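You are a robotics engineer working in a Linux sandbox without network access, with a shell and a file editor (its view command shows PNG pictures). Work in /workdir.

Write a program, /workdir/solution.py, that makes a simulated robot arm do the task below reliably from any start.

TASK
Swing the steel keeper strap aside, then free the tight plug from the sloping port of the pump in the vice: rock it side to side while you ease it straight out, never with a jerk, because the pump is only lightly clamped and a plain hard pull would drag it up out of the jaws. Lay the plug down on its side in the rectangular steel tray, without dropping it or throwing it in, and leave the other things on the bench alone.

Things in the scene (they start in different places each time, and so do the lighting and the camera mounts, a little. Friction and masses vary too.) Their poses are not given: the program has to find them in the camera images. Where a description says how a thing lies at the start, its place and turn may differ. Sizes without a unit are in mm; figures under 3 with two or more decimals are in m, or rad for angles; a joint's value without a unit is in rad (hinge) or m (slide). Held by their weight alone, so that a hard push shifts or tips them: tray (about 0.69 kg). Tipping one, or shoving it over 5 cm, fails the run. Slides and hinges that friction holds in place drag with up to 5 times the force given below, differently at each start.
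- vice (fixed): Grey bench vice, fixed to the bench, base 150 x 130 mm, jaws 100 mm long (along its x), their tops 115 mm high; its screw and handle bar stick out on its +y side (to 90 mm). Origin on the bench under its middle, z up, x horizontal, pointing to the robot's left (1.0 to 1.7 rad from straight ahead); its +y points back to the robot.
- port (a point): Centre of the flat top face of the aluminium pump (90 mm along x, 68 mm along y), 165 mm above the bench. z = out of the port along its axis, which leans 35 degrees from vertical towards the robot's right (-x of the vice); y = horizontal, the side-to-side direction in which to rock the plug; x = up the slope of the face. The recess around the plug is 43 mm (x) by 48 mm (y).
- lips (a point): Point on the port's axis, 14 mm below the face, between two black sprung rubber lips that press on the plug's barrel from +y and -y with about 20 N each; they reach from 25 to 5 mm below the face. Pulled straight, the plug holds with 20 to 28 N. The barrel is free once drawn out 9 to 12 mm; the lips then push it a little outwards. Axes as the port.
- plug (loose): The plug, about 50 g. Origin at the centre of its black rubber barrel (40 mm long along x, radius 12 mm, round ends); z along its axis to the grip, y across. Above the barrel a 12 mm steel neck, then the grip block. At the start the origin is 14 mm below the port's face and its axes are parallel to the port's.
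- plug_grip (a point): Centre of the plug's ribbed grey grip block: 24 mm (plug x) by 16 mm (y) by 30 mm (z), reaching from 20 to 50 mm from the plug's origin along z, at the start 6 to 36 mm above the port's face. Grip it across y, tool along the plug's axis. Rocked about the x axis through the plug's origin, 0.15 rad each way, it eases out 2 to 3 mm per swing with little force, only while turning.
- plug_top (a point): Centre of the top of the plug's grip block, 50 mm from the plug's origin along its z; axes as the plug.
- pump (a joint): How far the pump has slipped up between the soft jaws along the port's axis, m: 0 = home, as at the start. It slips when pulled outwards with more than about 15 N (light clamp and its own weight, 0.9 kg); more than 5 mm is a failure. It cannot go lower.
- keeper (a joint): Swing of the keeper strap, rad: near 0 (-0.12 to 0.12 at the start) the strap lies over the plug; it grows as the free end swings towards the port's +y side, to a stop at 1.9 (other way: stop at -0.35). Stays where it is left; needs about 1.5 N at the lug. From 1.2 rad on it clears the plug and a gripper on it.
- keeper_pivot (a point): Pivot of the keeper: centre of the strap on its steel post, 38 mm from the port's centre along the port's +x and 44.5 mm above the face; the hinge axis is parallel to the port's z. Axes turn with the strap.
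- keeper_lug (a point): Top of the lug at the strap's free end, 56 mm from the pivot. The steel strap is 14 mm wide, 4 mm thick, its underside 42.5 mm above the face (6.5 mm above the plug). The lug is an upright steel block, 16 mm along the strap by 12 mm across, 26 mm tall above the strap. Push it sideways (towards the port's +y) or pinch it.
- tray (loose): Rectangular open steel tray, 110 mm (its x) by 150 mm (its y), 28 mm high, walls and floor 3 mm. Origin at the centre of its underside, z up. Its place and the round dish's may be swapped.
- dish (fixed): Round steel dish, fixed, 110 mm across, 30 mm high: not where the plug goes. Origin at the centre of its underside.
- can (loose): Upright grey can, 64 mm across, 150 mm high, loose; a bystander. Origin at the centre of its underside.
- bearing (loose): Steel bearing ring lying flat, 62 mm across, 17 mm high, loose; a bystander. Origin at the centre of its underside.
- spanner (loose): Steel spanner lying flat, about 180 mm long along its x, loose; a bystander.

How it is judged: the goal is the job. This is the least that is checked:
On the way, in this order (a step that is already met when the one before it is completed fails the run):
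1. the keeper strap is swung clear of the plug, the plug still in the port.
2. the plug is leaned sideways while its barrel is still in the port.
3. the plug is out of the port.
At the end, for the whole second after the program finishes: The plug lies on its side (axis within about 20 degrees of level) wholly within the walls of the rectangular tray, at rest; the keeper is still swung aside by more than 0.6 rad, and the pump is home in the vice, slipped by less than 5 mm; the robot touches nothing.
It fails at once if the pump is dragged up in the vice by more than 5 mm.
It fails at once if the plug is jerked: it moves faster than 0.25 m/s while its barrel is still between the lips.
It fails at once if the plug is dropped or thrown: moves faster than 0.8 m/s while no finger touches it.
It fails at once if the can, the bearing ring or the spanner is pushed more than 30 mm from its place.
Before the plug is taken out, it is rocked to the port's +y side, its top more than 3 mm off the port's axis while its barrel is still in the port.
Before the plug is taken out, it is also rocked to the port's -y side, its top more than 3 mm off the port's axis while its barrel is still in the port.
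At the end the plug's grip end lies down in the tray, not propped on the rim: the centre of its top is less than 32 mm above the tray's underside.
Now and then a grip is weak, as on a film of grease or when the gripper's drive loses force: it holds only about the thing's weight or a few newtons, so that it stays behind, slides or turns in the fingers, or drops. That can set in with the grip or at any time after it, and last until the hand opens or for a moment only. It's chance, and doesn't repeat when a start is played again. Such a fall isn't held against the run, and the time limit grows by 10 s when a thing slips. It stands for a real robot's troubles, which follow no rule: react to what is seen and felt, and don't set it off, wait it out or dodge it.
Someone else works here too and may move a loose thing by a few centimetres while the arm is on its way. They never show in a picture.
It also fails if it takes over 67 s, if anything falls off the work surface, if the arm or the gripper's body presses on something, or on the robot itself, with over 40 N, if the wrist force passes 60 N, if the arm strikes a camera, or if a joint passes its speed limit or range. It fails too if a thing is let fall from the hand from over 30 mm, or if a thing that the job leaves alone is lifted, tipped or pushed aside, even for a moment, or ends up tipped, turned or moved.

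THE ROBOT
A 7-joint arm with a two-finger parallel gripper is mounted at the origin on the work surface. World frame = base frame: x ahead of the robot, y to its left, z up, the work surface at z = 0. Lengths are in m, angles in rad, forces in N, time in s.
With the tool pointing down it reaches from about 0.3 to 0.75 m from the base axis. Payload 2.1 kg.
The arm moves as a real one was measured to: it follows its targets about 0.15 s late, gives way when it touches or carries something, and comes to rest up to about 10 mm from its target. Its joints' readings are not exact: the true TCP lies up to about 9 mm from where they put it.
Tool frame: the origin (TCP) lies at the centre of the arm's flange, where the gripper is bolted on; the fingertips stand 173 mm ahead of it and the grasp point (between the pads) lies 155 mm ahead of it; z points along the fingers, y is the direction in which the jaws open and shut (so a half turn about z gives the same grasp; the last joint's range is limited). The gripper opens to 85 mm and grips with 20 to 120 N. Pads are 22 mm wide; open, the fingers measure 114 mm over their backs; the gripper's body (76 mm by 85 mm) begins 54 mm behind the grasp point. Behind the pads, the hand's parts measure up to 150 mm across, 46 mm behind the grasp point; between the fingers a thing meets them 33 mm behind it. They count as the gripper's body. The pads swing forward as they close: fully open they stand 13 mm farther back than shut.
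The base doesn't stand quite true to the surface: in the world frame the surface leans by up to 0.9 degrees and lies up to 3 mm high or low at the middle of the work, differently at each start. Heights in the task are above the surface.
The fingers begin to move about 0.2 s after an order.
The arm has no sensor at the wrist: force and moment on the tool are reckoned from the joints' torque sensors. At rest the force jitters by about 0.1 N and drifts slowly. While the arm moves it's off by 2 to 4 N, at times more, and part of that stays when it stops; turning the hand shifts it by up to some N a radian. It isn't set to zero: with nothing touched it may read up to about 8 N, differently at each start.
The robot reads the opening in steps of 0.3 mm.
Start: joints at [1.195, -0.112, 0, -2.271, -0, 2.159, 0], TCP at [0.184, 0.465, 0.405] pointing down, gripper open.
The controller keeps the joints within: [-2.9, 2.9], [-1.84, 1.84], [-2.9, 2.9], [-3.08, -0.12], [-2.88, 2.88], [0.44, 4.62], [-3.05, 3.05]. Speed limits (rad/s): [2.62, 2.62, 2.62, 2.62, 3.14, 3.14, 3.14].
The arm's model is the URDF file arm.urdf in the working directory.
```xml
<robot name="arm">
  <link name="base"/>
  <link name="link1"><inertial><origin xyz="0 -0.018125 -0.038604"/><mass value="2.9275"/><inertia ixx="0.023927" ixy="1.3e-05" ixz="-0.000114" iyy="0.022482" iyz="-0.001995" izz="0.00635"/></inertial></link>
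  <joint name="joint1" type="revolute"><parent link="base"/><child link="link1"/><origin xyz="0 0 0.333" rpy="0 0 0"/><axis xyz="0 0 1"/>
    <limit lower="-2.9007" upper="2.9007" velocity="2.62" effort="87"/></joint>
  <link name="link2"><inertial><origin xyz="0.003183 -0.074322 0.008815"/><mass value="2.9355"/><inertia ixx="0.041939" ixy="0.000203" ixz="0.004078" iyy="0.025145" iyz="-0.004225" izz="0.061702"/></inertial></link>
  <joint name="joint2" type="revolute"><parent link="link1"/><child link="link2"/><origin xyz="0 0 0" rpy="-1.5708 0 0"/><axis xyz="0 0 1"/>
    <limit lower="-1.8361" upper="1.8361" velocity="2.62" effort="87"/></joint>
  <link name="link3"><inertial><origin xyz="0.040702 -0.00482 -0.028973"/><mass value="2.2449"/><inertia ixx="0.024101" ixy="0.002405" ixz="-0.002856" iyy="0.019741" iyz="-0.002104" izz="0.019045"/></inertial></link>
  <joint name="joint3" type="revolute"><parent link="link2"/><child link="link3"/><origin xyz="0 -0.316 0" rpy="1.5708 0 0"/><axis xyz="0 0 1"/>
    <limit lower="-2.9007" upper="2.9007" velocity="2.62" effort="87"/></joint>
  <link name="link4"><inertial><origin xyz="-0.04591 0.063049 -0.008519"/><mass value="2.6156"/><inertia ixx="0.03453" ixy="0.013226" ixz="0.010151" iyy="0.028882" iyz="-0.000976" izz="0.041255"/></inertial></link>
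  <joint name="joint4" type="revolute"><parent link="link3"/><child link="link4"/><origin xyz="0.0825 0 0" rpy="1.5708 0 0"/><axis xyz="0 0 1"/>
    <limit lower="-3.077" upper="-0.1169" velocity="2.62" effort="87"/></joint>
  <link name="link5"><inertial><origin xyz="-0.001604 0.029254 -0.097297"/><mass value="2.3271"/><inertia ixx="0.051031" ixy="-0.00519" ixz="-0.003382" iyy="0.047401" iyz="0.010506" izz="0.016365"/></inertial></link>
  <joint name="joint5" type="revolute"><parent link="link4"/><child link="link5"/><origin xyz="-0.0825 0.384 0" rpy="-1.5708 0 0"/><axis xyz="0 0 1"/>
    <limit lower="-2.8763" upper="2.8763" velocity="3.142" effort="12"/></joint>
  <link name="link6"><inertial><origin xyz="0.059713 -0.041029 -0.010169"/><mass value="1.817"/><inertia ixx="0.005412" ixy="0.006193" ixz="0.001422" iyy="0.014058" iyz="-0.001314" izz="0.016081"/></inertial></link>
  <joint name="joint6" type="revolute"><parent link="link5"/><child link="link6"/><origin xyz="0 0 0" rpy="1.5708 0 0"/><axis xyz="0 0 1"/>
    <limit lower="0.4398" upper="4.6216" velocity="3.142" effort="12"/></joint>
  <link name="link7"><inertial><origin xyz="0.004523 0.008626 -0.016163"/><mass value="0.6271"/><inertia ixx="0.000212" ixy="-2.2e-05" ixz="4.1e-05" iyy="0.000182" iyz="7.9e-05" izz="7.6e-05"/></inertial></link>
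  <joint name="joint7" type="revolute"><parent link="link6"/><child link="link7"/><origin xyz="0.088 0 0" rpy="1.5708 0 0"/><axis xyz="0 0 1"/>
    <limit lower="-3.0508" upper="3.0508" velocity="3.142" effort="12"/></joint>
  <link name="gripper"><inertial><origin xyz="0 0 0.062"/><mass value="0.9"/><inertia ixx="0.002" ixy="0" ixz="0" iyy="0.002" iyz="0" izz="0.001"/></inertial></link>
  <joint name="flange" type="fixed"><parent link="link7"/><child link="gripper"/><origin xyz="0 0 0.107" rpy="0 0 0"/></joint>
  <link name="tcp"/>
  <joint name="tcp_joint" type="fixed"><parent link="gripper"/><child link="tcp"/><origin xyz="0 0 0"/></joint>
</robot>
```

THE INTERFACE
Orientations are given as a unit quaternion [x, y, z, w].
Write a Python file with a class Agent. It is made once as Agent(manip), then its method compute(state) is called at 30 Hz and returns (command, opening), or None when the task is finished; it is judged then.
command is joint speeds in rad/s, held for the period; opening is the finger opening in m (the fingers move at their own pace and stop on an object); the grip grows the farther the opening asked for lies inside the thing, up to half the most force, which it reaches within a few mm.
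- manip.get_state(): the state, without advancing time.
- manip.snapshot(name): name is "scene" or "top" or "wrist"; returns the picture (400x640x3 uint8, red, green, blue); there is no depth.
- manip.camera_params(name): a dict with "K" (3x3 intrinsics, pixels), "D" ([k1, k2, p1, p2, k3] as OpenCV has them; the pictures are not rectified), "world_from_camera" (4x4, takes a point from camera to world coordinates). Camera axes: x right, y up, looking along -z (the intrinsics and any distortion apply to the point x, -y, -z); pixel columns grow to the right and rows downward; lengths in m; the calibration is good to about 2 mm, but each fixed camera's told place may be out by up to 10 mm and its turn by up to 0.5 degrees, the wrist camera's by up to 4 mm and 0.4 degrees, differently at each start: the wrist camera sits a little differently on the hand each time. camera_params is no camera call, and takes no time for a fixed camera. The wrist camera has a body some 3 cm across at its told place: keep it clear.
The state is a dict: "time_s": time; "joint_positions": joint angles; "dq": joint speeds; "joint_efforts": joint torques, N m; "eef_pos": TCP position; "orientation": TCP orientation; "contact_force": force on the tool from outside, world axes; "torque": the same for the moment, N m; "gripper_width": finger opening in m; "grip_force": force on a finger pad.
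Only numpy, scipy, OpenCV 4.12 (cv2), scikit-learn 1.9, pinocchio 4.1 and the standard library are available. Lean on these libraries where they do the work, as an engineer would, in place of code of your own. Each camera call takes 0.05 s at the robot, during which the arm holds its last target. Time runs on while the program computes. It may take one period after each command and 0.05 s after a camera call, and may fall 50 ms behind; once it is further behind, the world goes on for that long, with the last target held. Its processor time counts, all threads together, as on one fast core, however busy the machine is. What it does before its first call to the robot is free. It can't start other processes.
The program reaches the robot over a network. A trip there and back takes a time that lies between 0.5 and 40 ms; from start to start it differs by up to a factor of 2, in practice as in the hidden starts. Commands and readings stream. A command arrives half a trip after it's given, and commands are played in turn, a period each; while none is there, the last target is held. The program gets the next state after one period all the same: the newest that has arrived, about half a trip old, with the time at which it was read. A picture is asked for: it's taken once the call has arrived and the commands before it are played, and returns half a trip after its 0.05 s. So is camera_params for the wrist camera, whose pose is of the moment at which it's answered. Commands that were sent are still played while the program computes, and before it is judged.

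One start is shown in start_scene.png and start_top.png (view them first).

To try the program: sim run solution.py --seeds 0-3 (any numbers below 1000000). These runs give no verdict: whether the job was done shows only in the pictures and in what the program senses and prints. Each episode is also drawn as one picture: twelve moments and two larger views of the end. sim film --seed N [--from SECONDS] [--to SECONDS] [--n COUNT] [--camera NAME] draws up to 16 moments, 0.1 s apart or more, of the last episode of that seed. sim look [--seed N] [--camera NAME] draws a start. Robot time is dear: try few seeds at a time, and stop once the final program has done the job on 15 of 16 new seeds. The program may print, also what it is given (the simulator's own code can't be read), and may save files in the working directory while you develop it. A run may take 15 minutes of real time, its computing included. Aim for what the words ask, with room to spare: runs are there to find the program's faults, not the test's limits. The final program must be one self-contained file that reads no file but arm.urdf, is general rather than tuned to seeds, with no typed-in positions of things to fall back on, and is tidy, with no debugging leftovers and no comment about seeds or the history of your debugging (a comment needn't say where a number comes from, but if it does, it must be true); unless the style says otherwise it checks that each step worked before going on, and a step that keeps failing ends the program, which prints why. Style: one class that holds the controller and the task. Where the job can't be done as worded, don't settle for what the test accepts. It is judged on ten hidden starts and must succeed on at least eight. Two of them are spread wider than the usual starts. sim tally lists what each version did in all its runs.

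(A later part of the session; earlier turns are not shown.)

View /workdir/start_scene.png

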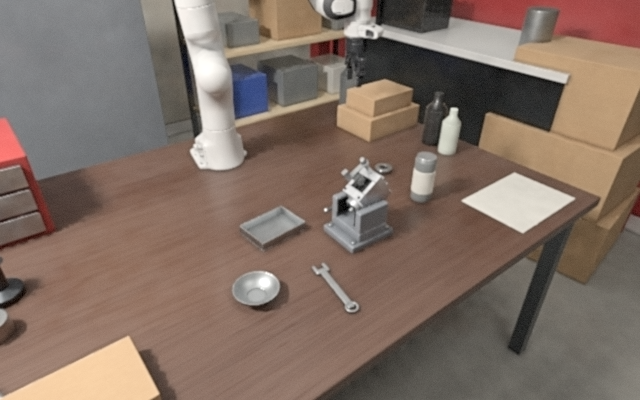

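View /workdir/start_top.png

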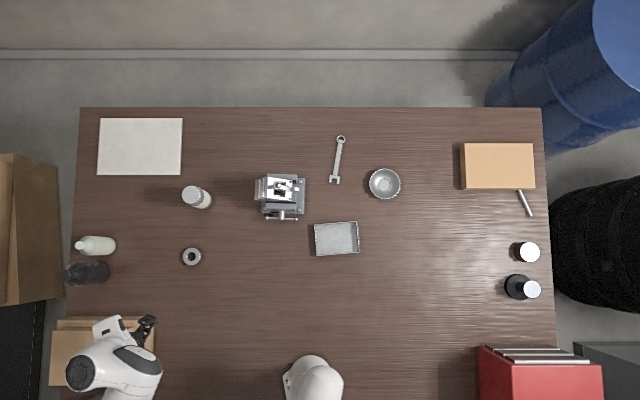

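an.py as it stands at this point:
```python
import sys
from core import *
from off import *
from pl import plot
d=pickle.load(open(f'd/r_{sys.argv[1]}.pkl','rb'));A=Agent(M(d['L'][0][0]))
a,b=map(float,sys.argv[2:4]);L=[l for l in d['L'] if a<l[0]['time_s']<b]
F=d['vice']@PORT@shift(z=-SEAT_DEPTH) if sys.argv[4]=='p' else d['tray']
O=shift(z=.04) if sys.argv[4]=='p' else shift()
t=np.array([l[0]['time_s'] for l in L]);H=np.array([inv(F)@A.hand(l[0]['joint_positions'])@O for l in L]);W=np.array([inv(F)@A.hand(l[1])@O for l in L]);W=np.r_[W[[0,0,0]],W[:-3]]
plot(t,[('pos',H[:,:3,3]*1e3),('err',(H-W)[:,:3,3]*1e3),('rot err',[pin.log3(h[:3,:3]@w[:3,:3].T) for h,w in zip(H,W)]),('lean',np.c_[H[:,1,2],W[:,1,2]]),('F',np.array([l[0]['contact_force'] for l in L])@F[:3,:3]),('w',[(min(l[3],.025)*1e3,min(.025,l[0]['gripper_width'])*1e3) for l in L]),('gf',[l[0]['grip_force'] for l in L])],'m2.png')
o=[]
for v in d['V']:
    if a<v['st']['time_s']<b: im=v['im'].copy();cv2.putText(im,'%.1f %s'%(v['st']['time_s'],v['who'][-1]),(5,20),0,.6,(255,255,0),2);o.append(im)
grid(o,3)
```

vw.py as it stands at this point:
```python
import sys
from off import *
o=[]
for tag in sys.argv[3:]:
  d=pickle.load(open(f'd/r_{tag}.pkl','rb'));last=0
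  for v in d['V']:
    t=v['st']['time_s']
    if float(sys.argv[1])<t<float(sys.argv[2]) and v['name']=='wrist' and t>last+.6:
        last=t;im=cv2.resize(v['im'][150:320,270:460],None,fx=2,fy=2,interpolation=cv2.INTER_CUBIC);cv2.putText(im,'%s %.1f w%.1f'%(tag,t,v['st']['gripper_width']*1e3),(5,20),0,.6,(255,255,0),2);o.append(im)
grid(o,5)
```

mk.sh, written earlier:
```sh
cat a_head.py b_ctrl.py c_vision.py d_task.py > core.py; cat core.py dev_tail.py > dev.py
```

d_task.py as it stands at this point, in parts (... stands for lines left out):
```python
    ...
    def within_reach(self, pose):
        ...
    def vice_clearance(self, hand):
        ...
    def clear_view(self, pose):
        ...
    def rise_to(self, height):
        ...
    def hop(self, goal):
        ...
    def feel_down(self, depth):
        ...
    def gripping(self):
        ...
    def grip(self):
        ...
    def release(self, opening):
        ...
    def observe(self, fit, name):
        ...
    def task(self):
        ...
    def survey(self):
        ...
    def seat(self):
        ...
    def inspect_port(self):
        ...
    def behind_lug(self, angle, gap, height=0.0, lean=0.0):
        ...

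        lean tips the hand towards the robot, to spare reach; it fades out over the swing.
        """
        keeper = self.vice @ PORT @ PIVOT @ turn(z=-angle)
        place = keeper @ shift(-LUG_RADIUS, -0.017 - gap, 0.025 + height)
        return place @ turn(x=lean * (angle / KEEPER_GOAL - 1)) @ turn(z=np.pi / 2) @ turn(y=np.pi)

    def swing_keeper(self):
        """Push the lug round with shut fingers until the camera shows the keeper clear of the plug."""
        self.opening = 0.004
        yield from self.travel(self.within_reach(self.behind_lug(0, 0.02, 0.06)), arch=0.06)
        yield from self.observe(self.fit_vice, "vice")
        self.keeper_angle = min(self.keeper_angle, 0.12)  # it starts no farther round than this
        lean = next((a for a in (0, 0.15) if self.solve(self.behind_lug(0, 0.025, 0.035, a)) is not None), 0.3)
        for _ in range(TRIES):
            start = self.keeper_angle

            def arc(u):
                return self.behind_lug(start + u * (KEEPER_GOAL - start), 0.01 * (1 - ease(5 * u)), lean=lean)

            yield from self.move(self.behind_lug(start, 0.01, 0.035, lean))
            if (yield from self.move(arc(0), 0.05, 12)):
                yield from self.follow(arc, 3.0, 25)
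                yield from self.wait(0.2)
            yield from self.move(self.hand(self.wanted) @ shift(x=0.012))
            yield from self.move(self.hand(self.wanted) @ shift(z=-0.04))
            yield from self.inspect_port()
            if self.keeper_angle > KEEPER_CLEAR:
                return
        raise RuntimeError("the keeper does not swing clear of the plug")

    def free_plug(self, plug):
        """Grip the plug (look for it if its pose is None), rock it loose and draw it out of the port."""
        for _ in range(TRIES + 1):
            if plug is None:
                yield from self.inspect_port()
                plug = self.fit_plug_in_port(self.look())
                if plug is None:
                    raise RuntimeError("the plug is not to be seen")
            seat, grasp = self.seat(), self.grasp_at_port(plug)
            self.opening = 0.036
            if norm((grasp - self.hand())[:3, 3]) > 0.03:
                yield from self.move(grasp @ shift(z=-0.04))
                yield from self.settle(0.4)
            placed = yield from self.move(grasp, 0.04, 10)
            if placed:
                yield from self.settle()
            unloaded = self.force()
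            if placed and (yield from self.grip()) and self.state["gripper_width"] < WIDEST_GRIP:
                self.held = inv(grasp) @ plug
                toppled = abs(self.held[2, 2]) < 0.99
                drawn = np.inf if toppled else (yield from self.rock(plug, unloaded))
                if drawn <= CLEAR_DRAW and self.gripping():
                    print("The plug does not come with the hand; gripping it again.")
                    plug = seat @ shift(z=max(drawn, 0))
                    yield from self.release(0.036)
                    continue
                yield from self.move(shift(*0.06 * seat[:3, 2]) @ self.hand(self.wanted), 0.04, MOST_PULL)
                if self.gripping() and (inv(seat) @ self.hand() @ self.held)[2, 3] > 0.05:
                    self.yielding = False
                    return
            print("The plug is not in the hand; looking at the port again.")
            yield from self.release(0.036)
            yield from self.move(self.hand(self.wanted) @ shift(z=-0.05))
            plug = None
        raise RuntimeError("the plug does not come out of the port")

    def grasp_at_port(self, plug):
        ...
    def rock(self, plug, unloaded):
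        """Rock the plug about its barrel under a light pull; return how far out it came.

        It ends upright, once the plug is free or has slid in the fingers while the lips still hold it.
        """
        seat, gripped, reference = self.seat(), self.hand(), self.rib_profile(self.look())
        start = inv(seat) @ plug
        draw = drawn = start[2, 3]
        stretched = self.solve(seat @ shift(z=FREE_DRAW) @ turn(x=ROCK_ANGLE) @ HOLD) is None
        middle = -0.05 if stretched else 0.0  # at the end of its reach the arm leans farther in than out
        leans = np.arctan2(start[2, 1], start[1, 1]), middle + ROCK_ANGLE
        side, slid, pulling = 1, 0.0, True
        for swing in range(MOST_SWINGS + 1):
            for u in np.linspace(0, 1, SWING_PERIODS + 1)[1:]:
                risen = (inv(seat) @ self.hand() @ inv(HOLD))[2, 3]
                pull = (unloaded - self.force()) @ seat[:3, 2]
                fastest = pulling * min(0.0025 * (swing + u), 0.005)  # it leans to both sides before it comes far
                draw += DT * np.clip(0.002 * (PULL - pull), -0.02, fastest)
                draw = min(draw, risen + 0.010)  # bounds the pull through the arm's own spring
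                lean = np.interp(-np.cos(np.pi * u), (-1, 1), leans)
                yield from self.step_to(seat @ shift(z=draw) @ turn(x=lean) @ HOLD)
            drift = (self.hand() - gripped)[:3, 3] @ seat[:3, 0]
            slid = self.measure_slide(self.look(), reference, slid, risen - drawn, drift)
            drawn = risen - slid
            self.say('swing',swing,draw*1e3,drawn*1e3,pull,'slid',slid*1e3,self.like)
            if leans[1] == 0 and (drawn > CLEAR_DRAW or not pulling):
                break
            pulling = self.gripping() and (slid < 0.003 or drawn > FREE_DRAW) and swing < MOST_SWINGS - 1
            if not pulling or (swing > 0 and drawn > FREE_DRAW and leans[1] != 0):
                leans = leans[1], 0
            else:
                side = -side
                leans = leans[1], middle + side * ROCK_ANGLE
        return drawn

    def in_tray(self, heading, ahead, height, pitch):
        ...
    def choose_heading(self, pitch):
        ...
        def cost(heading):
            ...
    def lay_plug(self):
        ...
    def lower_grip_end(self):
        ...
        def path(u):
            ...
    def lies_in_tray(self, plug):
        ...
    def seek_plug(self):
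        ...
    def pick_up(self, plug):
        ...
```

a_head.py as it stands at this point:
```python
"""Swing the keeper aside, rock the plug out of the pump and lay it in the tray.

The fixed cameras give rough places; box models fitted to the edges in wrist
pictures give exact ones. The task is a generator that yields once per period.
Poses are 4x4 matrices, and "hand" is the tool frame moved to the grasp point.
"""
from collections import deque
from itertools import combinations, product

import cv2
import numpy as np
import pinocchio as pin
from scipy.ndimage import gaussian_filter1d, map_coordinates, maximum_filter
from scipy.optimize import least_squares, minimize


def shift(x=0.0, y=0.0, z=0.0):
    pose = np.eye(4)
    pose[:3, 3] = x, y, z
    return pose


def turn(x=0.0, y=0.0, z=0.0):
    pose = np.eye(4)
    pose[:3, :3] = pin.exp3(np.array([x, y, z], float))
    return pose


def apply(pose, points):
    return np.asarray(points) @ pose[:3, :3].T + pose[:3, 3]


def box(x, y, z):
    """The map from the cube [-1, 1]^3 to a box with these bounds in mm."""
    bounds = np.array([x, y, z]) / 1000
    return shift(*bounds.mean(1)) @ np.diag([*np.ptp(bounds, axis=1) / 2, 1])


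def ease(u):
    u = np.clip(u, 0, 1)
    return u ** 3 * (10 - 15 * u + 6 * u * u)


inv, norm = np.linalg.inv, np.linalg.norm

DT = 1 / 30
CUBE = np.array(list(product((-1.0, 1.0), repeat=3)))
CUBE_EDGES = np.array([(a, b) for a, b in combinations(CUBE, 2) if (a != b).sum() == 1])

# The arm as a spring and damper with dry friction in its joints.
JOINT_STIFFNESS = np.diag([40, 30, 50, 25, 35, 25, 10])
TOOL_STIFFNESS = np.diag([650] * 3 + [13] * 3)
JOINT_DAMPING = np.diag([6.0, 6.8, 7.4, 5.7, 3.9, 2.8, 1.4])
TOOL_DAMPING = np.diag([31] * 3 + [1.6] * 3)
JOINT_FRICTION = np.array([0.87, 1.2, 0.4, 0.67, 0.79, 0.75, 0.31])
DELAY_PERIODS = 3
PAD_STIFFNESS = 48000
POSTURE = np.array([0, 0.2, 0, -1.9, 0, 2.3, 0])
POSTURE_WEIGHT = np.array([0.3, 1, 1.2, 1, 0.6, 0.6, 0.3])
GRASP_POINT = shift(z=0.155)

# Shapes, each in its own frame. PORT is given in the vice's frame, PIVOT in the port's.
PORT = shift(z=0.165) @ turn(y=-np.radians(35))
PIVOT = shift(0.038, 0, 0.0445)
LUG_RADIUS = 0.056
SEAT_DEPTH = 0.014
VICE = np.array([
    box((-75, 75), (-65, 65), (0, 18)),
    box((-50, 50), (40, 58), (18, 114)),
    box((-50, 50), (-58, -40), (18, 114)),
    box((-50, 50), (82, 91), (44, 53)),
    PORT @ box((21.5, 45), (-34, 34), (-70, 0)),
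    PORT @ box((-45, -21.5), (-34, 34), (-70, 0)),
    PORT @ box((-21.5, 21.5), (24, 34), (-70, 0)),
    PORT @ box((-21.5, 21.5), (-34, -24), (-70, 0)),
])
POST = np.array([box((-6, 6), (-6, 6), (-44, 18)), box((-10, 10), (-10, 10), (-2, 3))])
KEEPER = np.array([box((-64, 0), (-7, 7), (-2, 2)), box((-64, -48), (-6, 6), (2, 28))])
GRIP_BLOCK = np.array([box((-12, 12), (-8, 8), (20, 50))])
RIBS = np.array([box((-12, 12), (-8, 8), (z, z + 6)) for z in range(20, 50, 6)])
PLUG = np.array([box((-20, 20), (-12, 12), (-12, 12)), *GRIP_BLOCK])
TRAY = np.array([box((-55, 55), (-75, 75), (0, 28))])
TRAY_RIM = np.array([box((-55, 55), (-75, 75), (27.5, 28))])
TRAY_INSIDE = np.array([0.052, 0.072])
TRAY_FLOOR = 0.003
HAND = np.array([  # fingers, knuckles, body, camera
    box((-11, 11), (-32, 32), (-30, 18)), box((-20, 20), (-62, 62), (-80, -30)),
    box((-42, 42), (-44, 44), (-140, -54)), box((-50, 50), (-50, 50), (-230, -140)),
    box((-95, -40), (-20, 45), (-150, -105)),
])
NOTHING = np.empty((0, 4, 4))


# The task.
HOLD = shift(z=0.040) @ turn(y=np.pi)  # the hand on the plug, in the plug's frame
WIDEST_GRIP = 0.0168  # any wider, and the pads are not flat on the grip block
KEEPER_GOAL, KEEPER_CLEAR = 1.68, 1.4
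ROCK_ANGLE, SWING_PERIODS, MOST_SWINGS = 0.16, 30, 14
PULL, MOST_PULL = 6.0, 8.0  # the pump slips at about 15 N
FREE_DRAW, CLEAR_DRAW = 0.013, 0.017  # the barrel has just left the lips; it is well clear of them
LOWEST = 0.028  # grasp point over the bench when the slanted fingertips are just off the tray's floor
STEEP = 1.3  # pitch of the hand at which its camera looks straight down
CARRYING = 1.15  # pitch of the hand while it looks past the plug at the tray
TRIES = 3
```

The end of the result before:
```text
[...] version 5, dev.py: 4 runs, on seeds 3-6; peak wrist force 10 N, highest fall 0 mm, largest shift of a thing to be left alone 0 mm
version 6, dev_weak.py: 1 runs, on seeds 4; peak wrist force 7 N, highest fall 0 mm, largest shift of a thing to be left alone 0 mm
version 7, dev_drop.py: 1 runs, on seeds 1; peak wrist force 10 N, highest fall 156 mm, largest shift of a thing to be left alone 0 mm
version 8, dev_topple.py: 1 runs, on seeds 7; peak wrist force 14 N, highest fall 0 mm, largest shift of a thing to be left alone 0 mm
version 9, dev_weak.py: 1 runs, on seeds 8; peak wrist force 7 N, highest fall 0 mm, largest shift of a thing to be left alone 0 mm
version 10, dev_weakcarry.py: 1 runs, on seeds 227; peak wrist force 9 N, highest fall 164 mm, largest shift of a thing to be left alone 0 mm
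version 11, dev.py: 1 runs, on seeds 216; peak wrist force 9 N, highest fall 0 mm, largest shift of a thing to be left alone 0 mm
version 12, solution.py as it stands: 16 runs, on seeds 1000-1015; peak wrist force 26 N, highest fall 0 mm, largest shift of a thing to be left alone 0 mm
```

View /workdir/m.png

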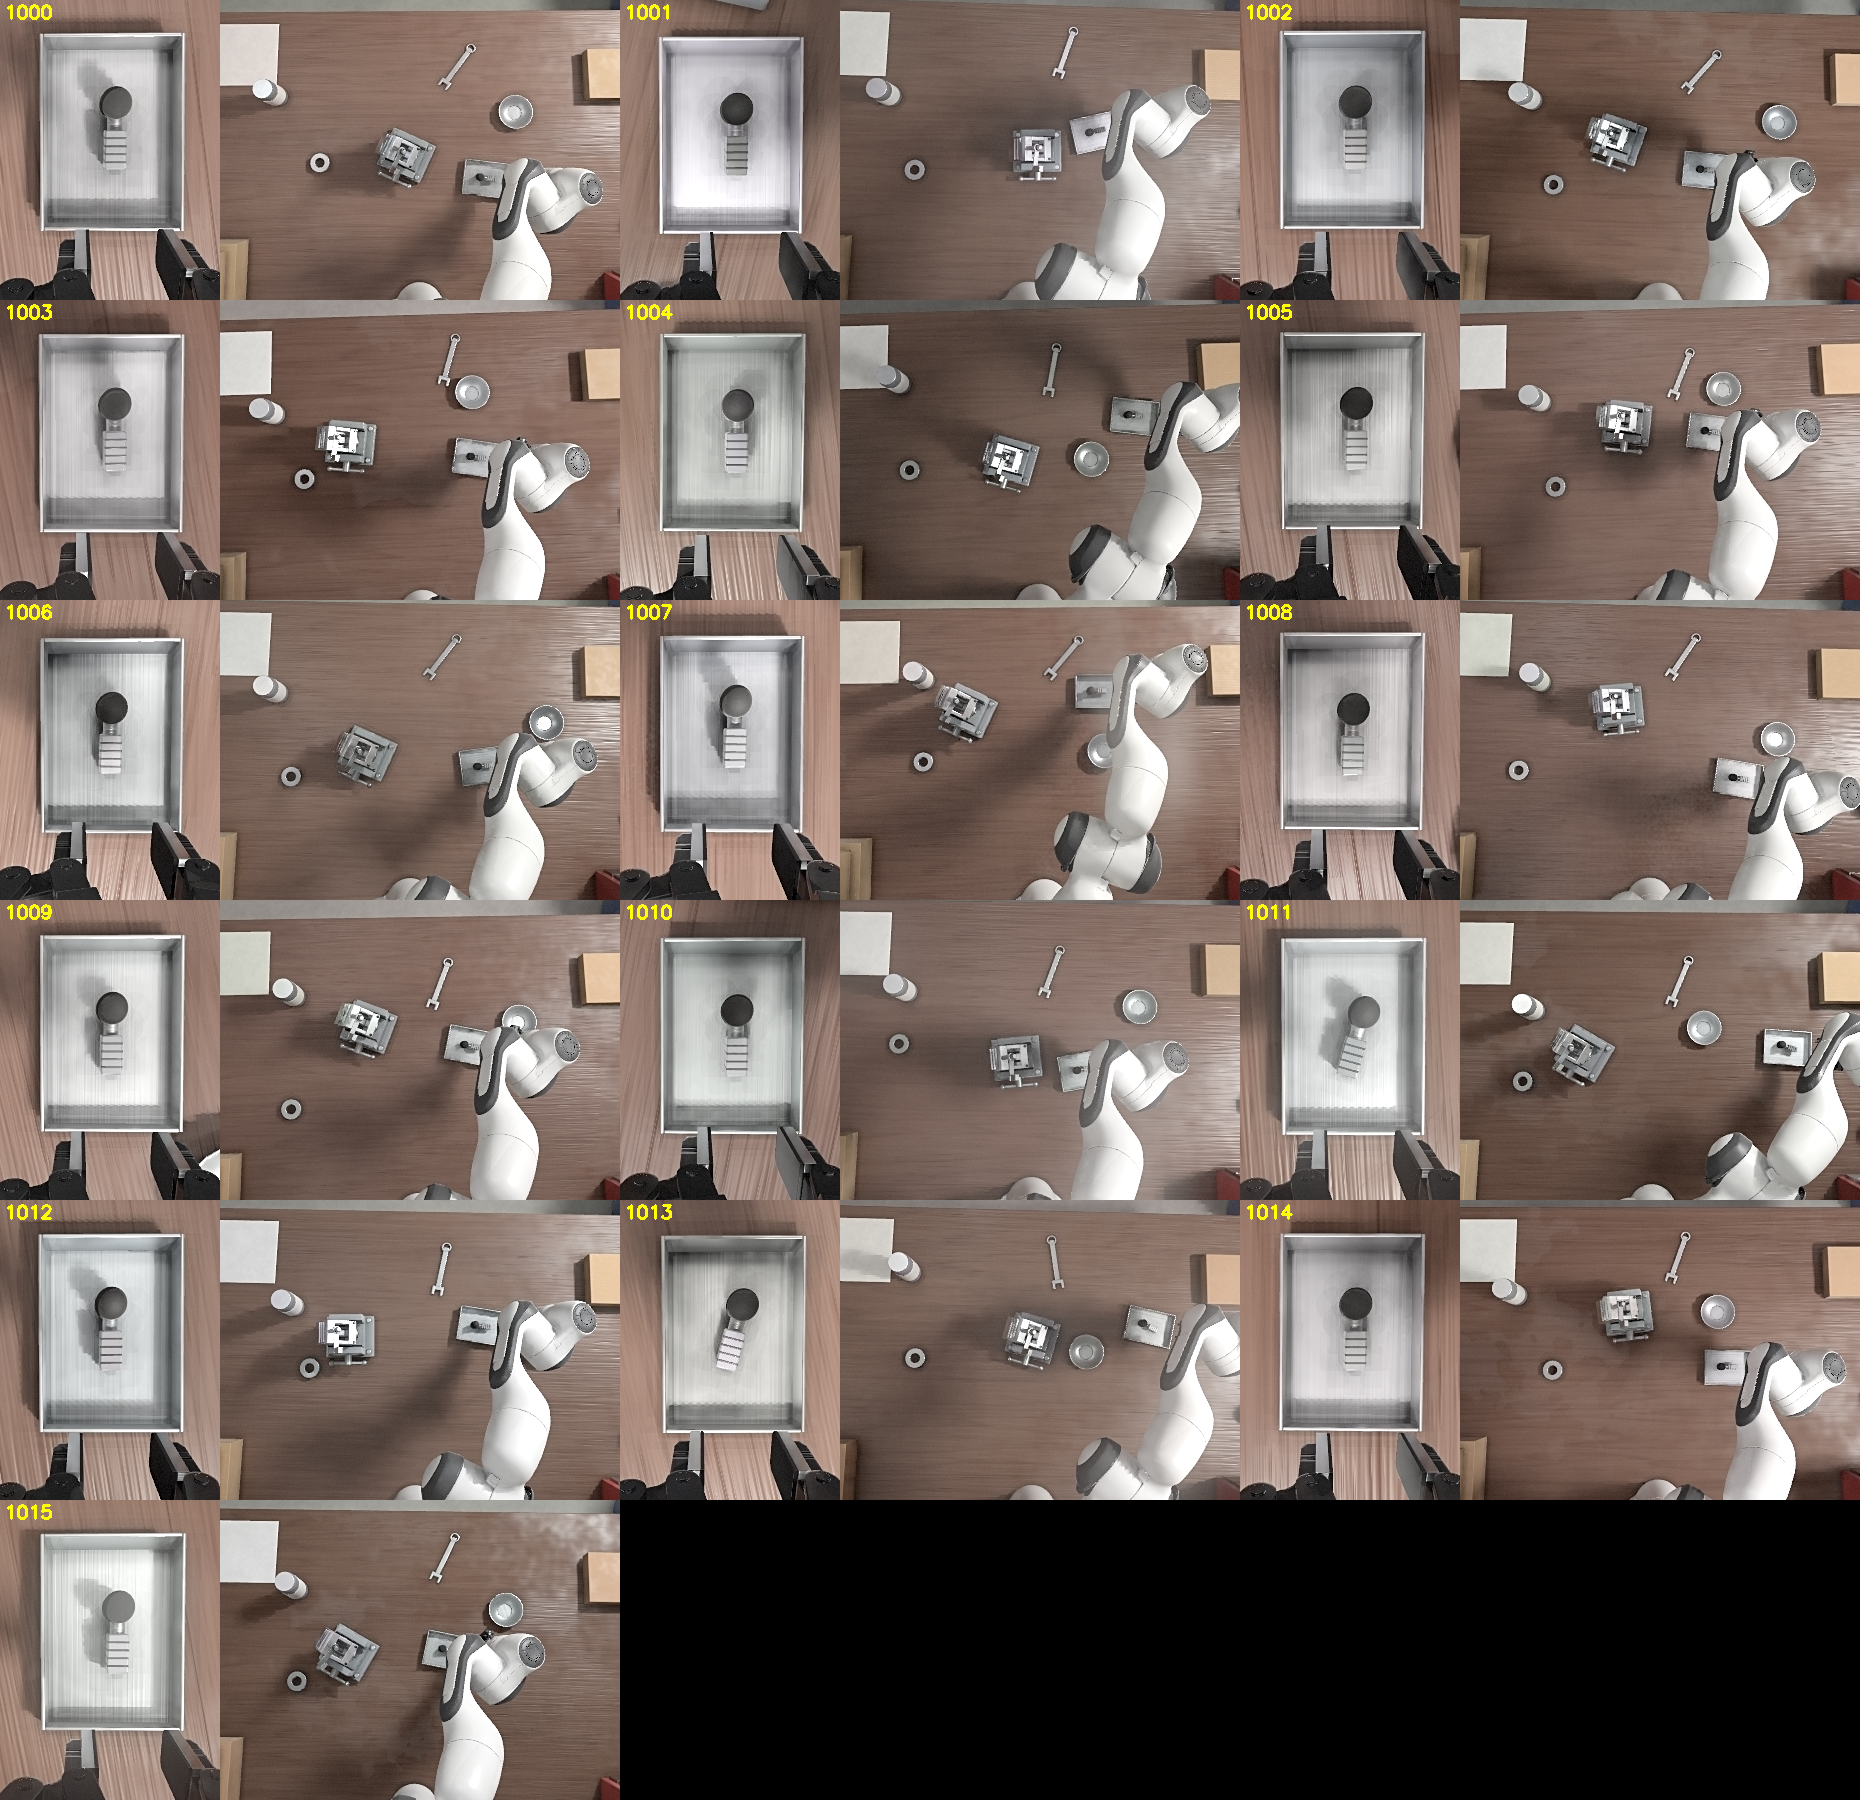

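```bash
cd /workdir; sim film --seed 1012 --from 13.5 --to 28.5 --n 16 --camera wrist | tee f.txt; cp $(grep -o '/workdir.*png' f.txt) m3.png; sim run dev.py --seeds 1012 | grep -v lying | tee r.txt; T=$(awk '/tag/{print $2}' r.txt); python an.py $T 3 41 p; python vw.py 10 30 $T
```

View /workdir/m2.png

View /workdir/m.png

```text
picture: /workdir/pics/part_1_1012.png
seed 1012: ran (38.36 s, 1.82 s of it while the program computed)
  peaks (forces smoothed over 0.04 s; joint_speed as a share of its limit): {'wrist_N': 25.88, 'joint_speed': 0.38}
  printed:
    0.0 coarse [0.42 0.77 1.31 0.33] [ 0.5  -0.39  1.22  0.35] [ 0.57 -0.2   1.39  0.52] [0.51 0.22 1.57 0.71]
    0.0 coarse [ 0.29 -0.76  1.1   0.45] [0.51 0.22 0.01 0.54] [ 0.5  -0.4   1.36  0.52] [ 0.58 -0.2  -0.13  0.59]
    3.5 vice [536.868 209.403 163.886] [-0.004  0.005  1.571] 0.326
    3.5 keeper -0.05
    10.9 vice [528.892 210.948 164.432] [-0.002  0.003  1.59 ] 0.432
    10.9 keeper 1.6
    16.2 swing 0 1.292 0.163 0.175 slid 0.0 0.906
    17.2 swing 1 5.083 2.474 2.15 slid 0.0 0.818
    18.3 swing 2 9.614 4.731 3.583 slid 0.0 0.839
    19.4 swing 3 13.529 8.988 4.509 slid 0.0 0.76
    20.4 swing 4 15.85 11.375 4.359 slid 0.0 0.764
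    21.5 swing 5 19.444 18.094 1.627 slid 0.0 0.608
    22.6 swing 6 24.444 21.763 2.555 slid 0.0 0.93
    24.3 heading 0.0
    26.5 tray [ 565.325 -212.422    2.424] [-0.    -0.    -0.157] 0.509
    28.1 tray [ 563.412 -211.656    0.059] [-0.    -0.    -0.154] 0.522
    31.6 touch True 49.211
    33.8 arc True 26.224 6.666
    36.5 tray [ 565.468 -212.772    4.288] [-0.001 -0.001 -0.152] 0.495
    The plug lies in the tray after 36.8 s.
    tag 7362
seed 1012 drawn, picture: /workdir/pics/film_35_1012.png
1 run
```

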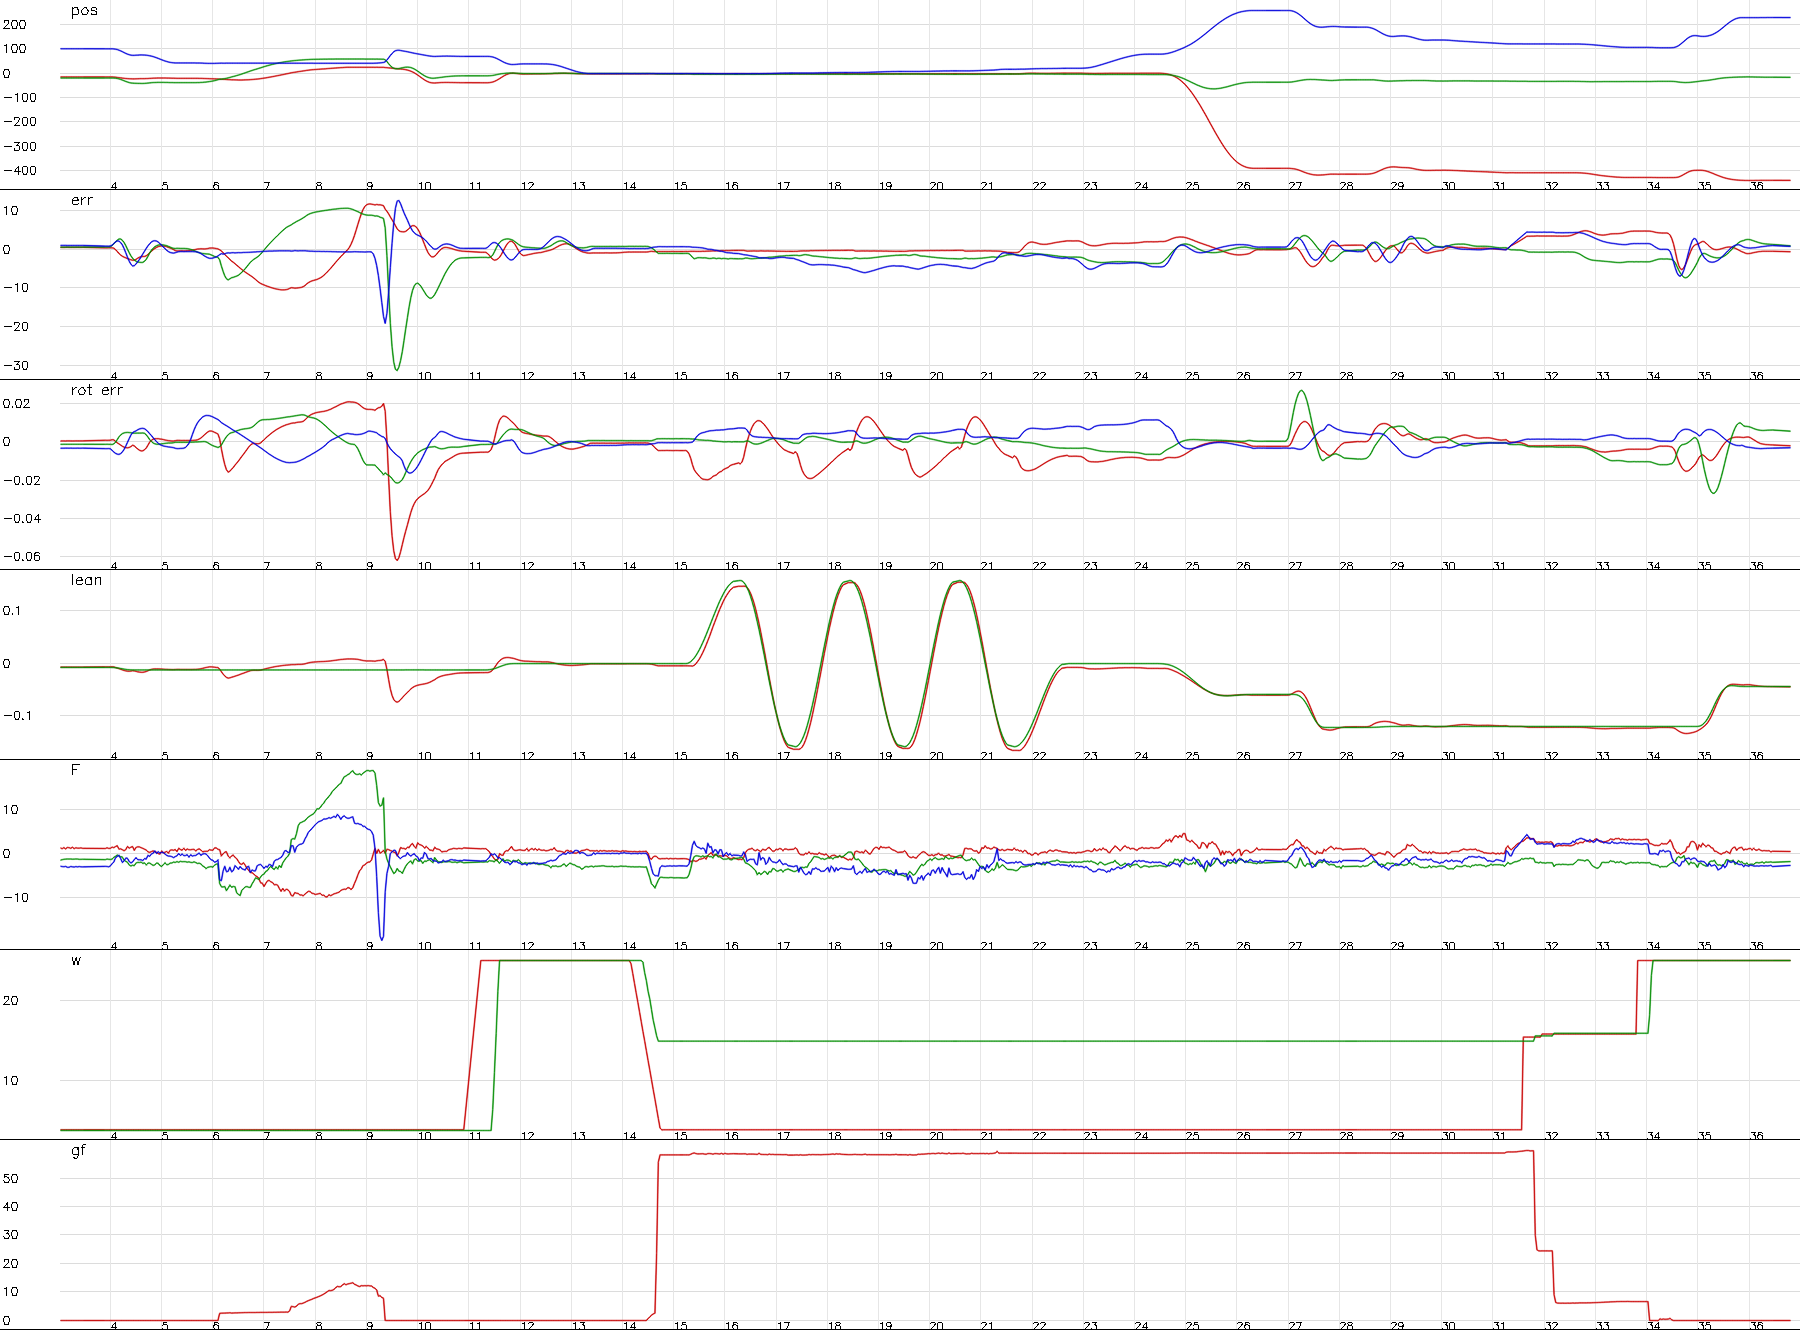

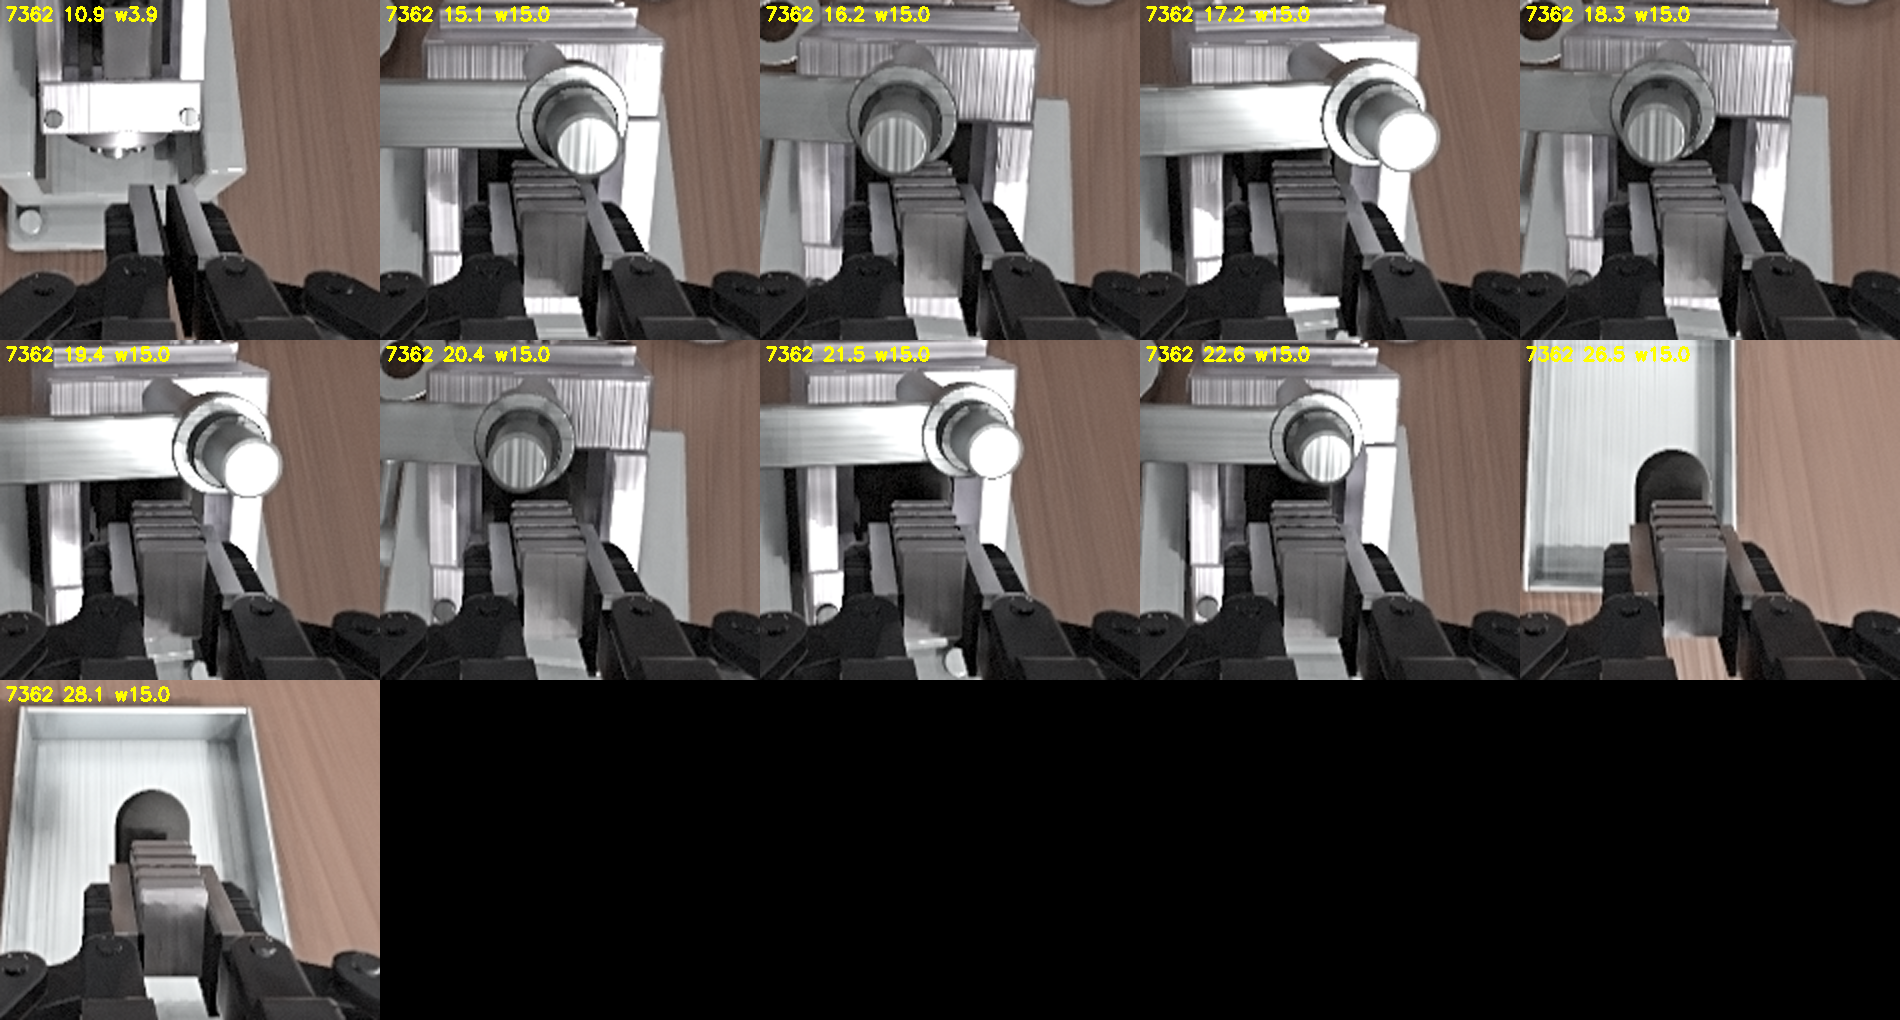

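```bash
cd /workdir; python - <<'E'
s=open('d_task.py').read()
a=s.index('            start = self.keeper_angle\n');b=s.index('            yield from self.inspect_port()\n            if self.keeper_angle >')
s=s[:a]+'''            yield from self.move(self.behind_lug(self.keeper_angle, 0.01, 0.035, lean))
            if (yield from self.move(self.behind_lug(self.keeper_angle, 0.01, 0, lean), 0.05, 12)):
                yield from self.push_lug(lean)
            if not (yield from self.move(self.hand(self.wanted) @ shift(z=-0.04), 0.05, MOST_PULL)):
                raise RuntimeError("the fingers are caught on the keeper")
            self.yielding = False
'''+s[b:]
s=s.replace('''    def swing_keeper(self):''','''    def push_lug(self, lean):
        """Push the lug round and back off from it.

        The arm gives way, so that it cannot wedge against the lug; only its lag along the push is made up.
        """
        yield from self.settle(0.4)
        self.yielding = True
        before, extra = self.force(), 0.0
        for u in ease(np.linspace(0, 1, round(3.2 / DT))):
            lag = (inv(self.hand(self.history[0])) @ self.hand())[0, 3] - extra
            extra = np.clip(extra + 2.0 * DT * lag, 0, 0.025)
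            angle = np.interp(u, (0, 1), (self.keeper_angle, KEEPER_GOAL))
            yield from self.step_to(self.behind_lug(angle, 0.01 * (1 - ease(5 * u)) - extra, 0, lean))
            if norm(self.force() - before) > 20:
                break
        yield from self.move(self.hand(self.wanted) @ shift(x=extra + 0.012), 0.05)

    def swing_keeper(self):''').replace('''plug."""
        self.opening = 0.004''','''plug."""
        self.opening = 0.001''')
s=s.replace('''            slid = self.measure_slide(self.look(), reference, slid, risen - drawn, drift)
''','''            upright = leans[1] == 0  # lit as in the reference, so this view overrules the earlier ones
            slid = self.measure_slide(self.look(), reference, 0 if upright else slid, risen - drawn, drift)
''')
p='''            pulling = self.gripping() and (slid < 0.003 or drawn > FREE_DRAW) and swing < MOST_SWINGS - 1
'''
s=s.replace(p,'').replace("            if leans[1] == 0 and (drawn",p+"            if upright and (drawn").replace("and leans[1] != 0)","and not upright)")
open('d_task.py','w').write(s)
s=open('a_head.py').read().replace("\n\n\n# The task","\n\n# The task");open('a_head.py','w').write(s)
E
sh mk.sh; sim run dev.py --seeds 1012 | grep -v -e lying -e coarse | tee r.txt; T=$(awk '/tag/{print $2}' r.txt); python an.py $T 3 14 p; sim run dev_weak.py --seeds 2 | grep -v -e lying -e coarse
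```

View /workdir/m2.png

```text
seed 1012: ran (38.86 s, 1.75 s of it while the program computed)
  peaks (forces smoothed over 0.04 s; joint_speed as a share of its limit): {'wrist_N': 11.19, 'joint_speed': 0.38}
  printed:
    3.5 vice [536.91  209.432 163.88 ] [-0.004  0.005  1.57 ] 0.329
    3.5 keeper -0.05
    11.8 vice [528.95  210.88  164.532] [-0.002  0.003  1.591] 0.447
    11.8 keeper 1.6
    16.7 swing 0 1.292 0.256 0.881 slid 0.0 0.904
    17.8 swing 1 5.083 3.225 0.399 slid 0.0 0.729
    18.9 swing 2 10.014 5.438 3.49 slid 0.0 0.834
    19.9 swing 3 13.699 9.769 4.251 slid 0.0 0.771
    21.0 swing 4 15.444 11.597 3.797 slid 0.5 0.784
    22.1 swing 5 20.143 18.577 2.104 slid 0.0 0.598
    23.1 swing 6 25.143 22.577 3.223 slid 0.0 0.887
    24.9 heading 0.0
    27.1 tray [ 565.314 -212.38     2.301] [-0.    -0.    -0.157] 0.509
    28.6 tray [ 563.417 -211.702    0.066] [-0.    -0.    -0.154] 0.522
    32.1 touch True 49.249
    34.4 arc True 26.243 6.829
    37.0 tray [ 565.461 -212.772    4.363] [-0.001 -0.    -0.152] 0.495
    The plug lies in the tray after 37.3 s.
    tag 7362
seed 1012 drawn, picture: /workdir/pics/film_36_1012.png
1 run
seed 2: ran (44.05 s, 1.72 s of it while the program computed)
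  peaks (forces smoothed over 0.04 s; joint_speed as a share of its limit): {'wrist_N': 9.82, 'joint_speed': 0.38}; upsets: ['tray was moved 19 mm at 31.5 s']
  printed:
    3.7 vice [564.719  81.315 165.173] [-0.004 -0.005  1.034] 0.461
    3.7 keeper -0.1
    11.8 vice [559.188  79.01  163.38 ] [-0.003 -0.001  1.039] 0.425
    11.8 keeper 1.675
    15.6 INJECT
    16.7 swing 0 1.292 -0.305 -0.004 slid 0.0 0.797
    17.8 swing 1 5.083 0.578 2.35 slid 0.5 0.719
    18.9 swing 2 9.701 3.443 2.364 slid 2.0 0.712
    19.9 swing 3 14.701 5.047 2.327 slid 5.5 0.631
    21.0 swing 4 14.701 7.513 1.61 slid 5.0 0.719
    The plug does not come with the hand; gripping it again.
    24.6 swing 0 8.805 7.096 -1.255 slid 0.0 0.79
    25.7 swing 1 12.597 7.256 1.891 slid 0.0 0.774
    26.7 swing 2 15.833 9.307 2.801 slid 0.5 0.782
    27.8 swing 3 20.833 14.641 2.537 slid 0.0 0.784
    28.9 swing 4 25.833 23.452 -0.011 slid 0.0 0.778
    30.6 heading 0.0
    32.1 tray [ 553.622 -138.777   -2.665] [-0.     0.    -0.193] 0.501
    33.7 tray [ 551.154 -137.071   -7.123] [-0.     0.001 -0.195] 0.472
    37.1 touch True 49.04
    39.4 arc True 26.489 6.487
    42.2 tray [ 554.154 -138.485   -2.626] [ 0.     0.    -0.191] 0.493
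    The plug lies in the tray after 42.5 s.
    tag 79962
seed 2 drawn, picture: /workdir/pics/film_37_2.png
1 run
```

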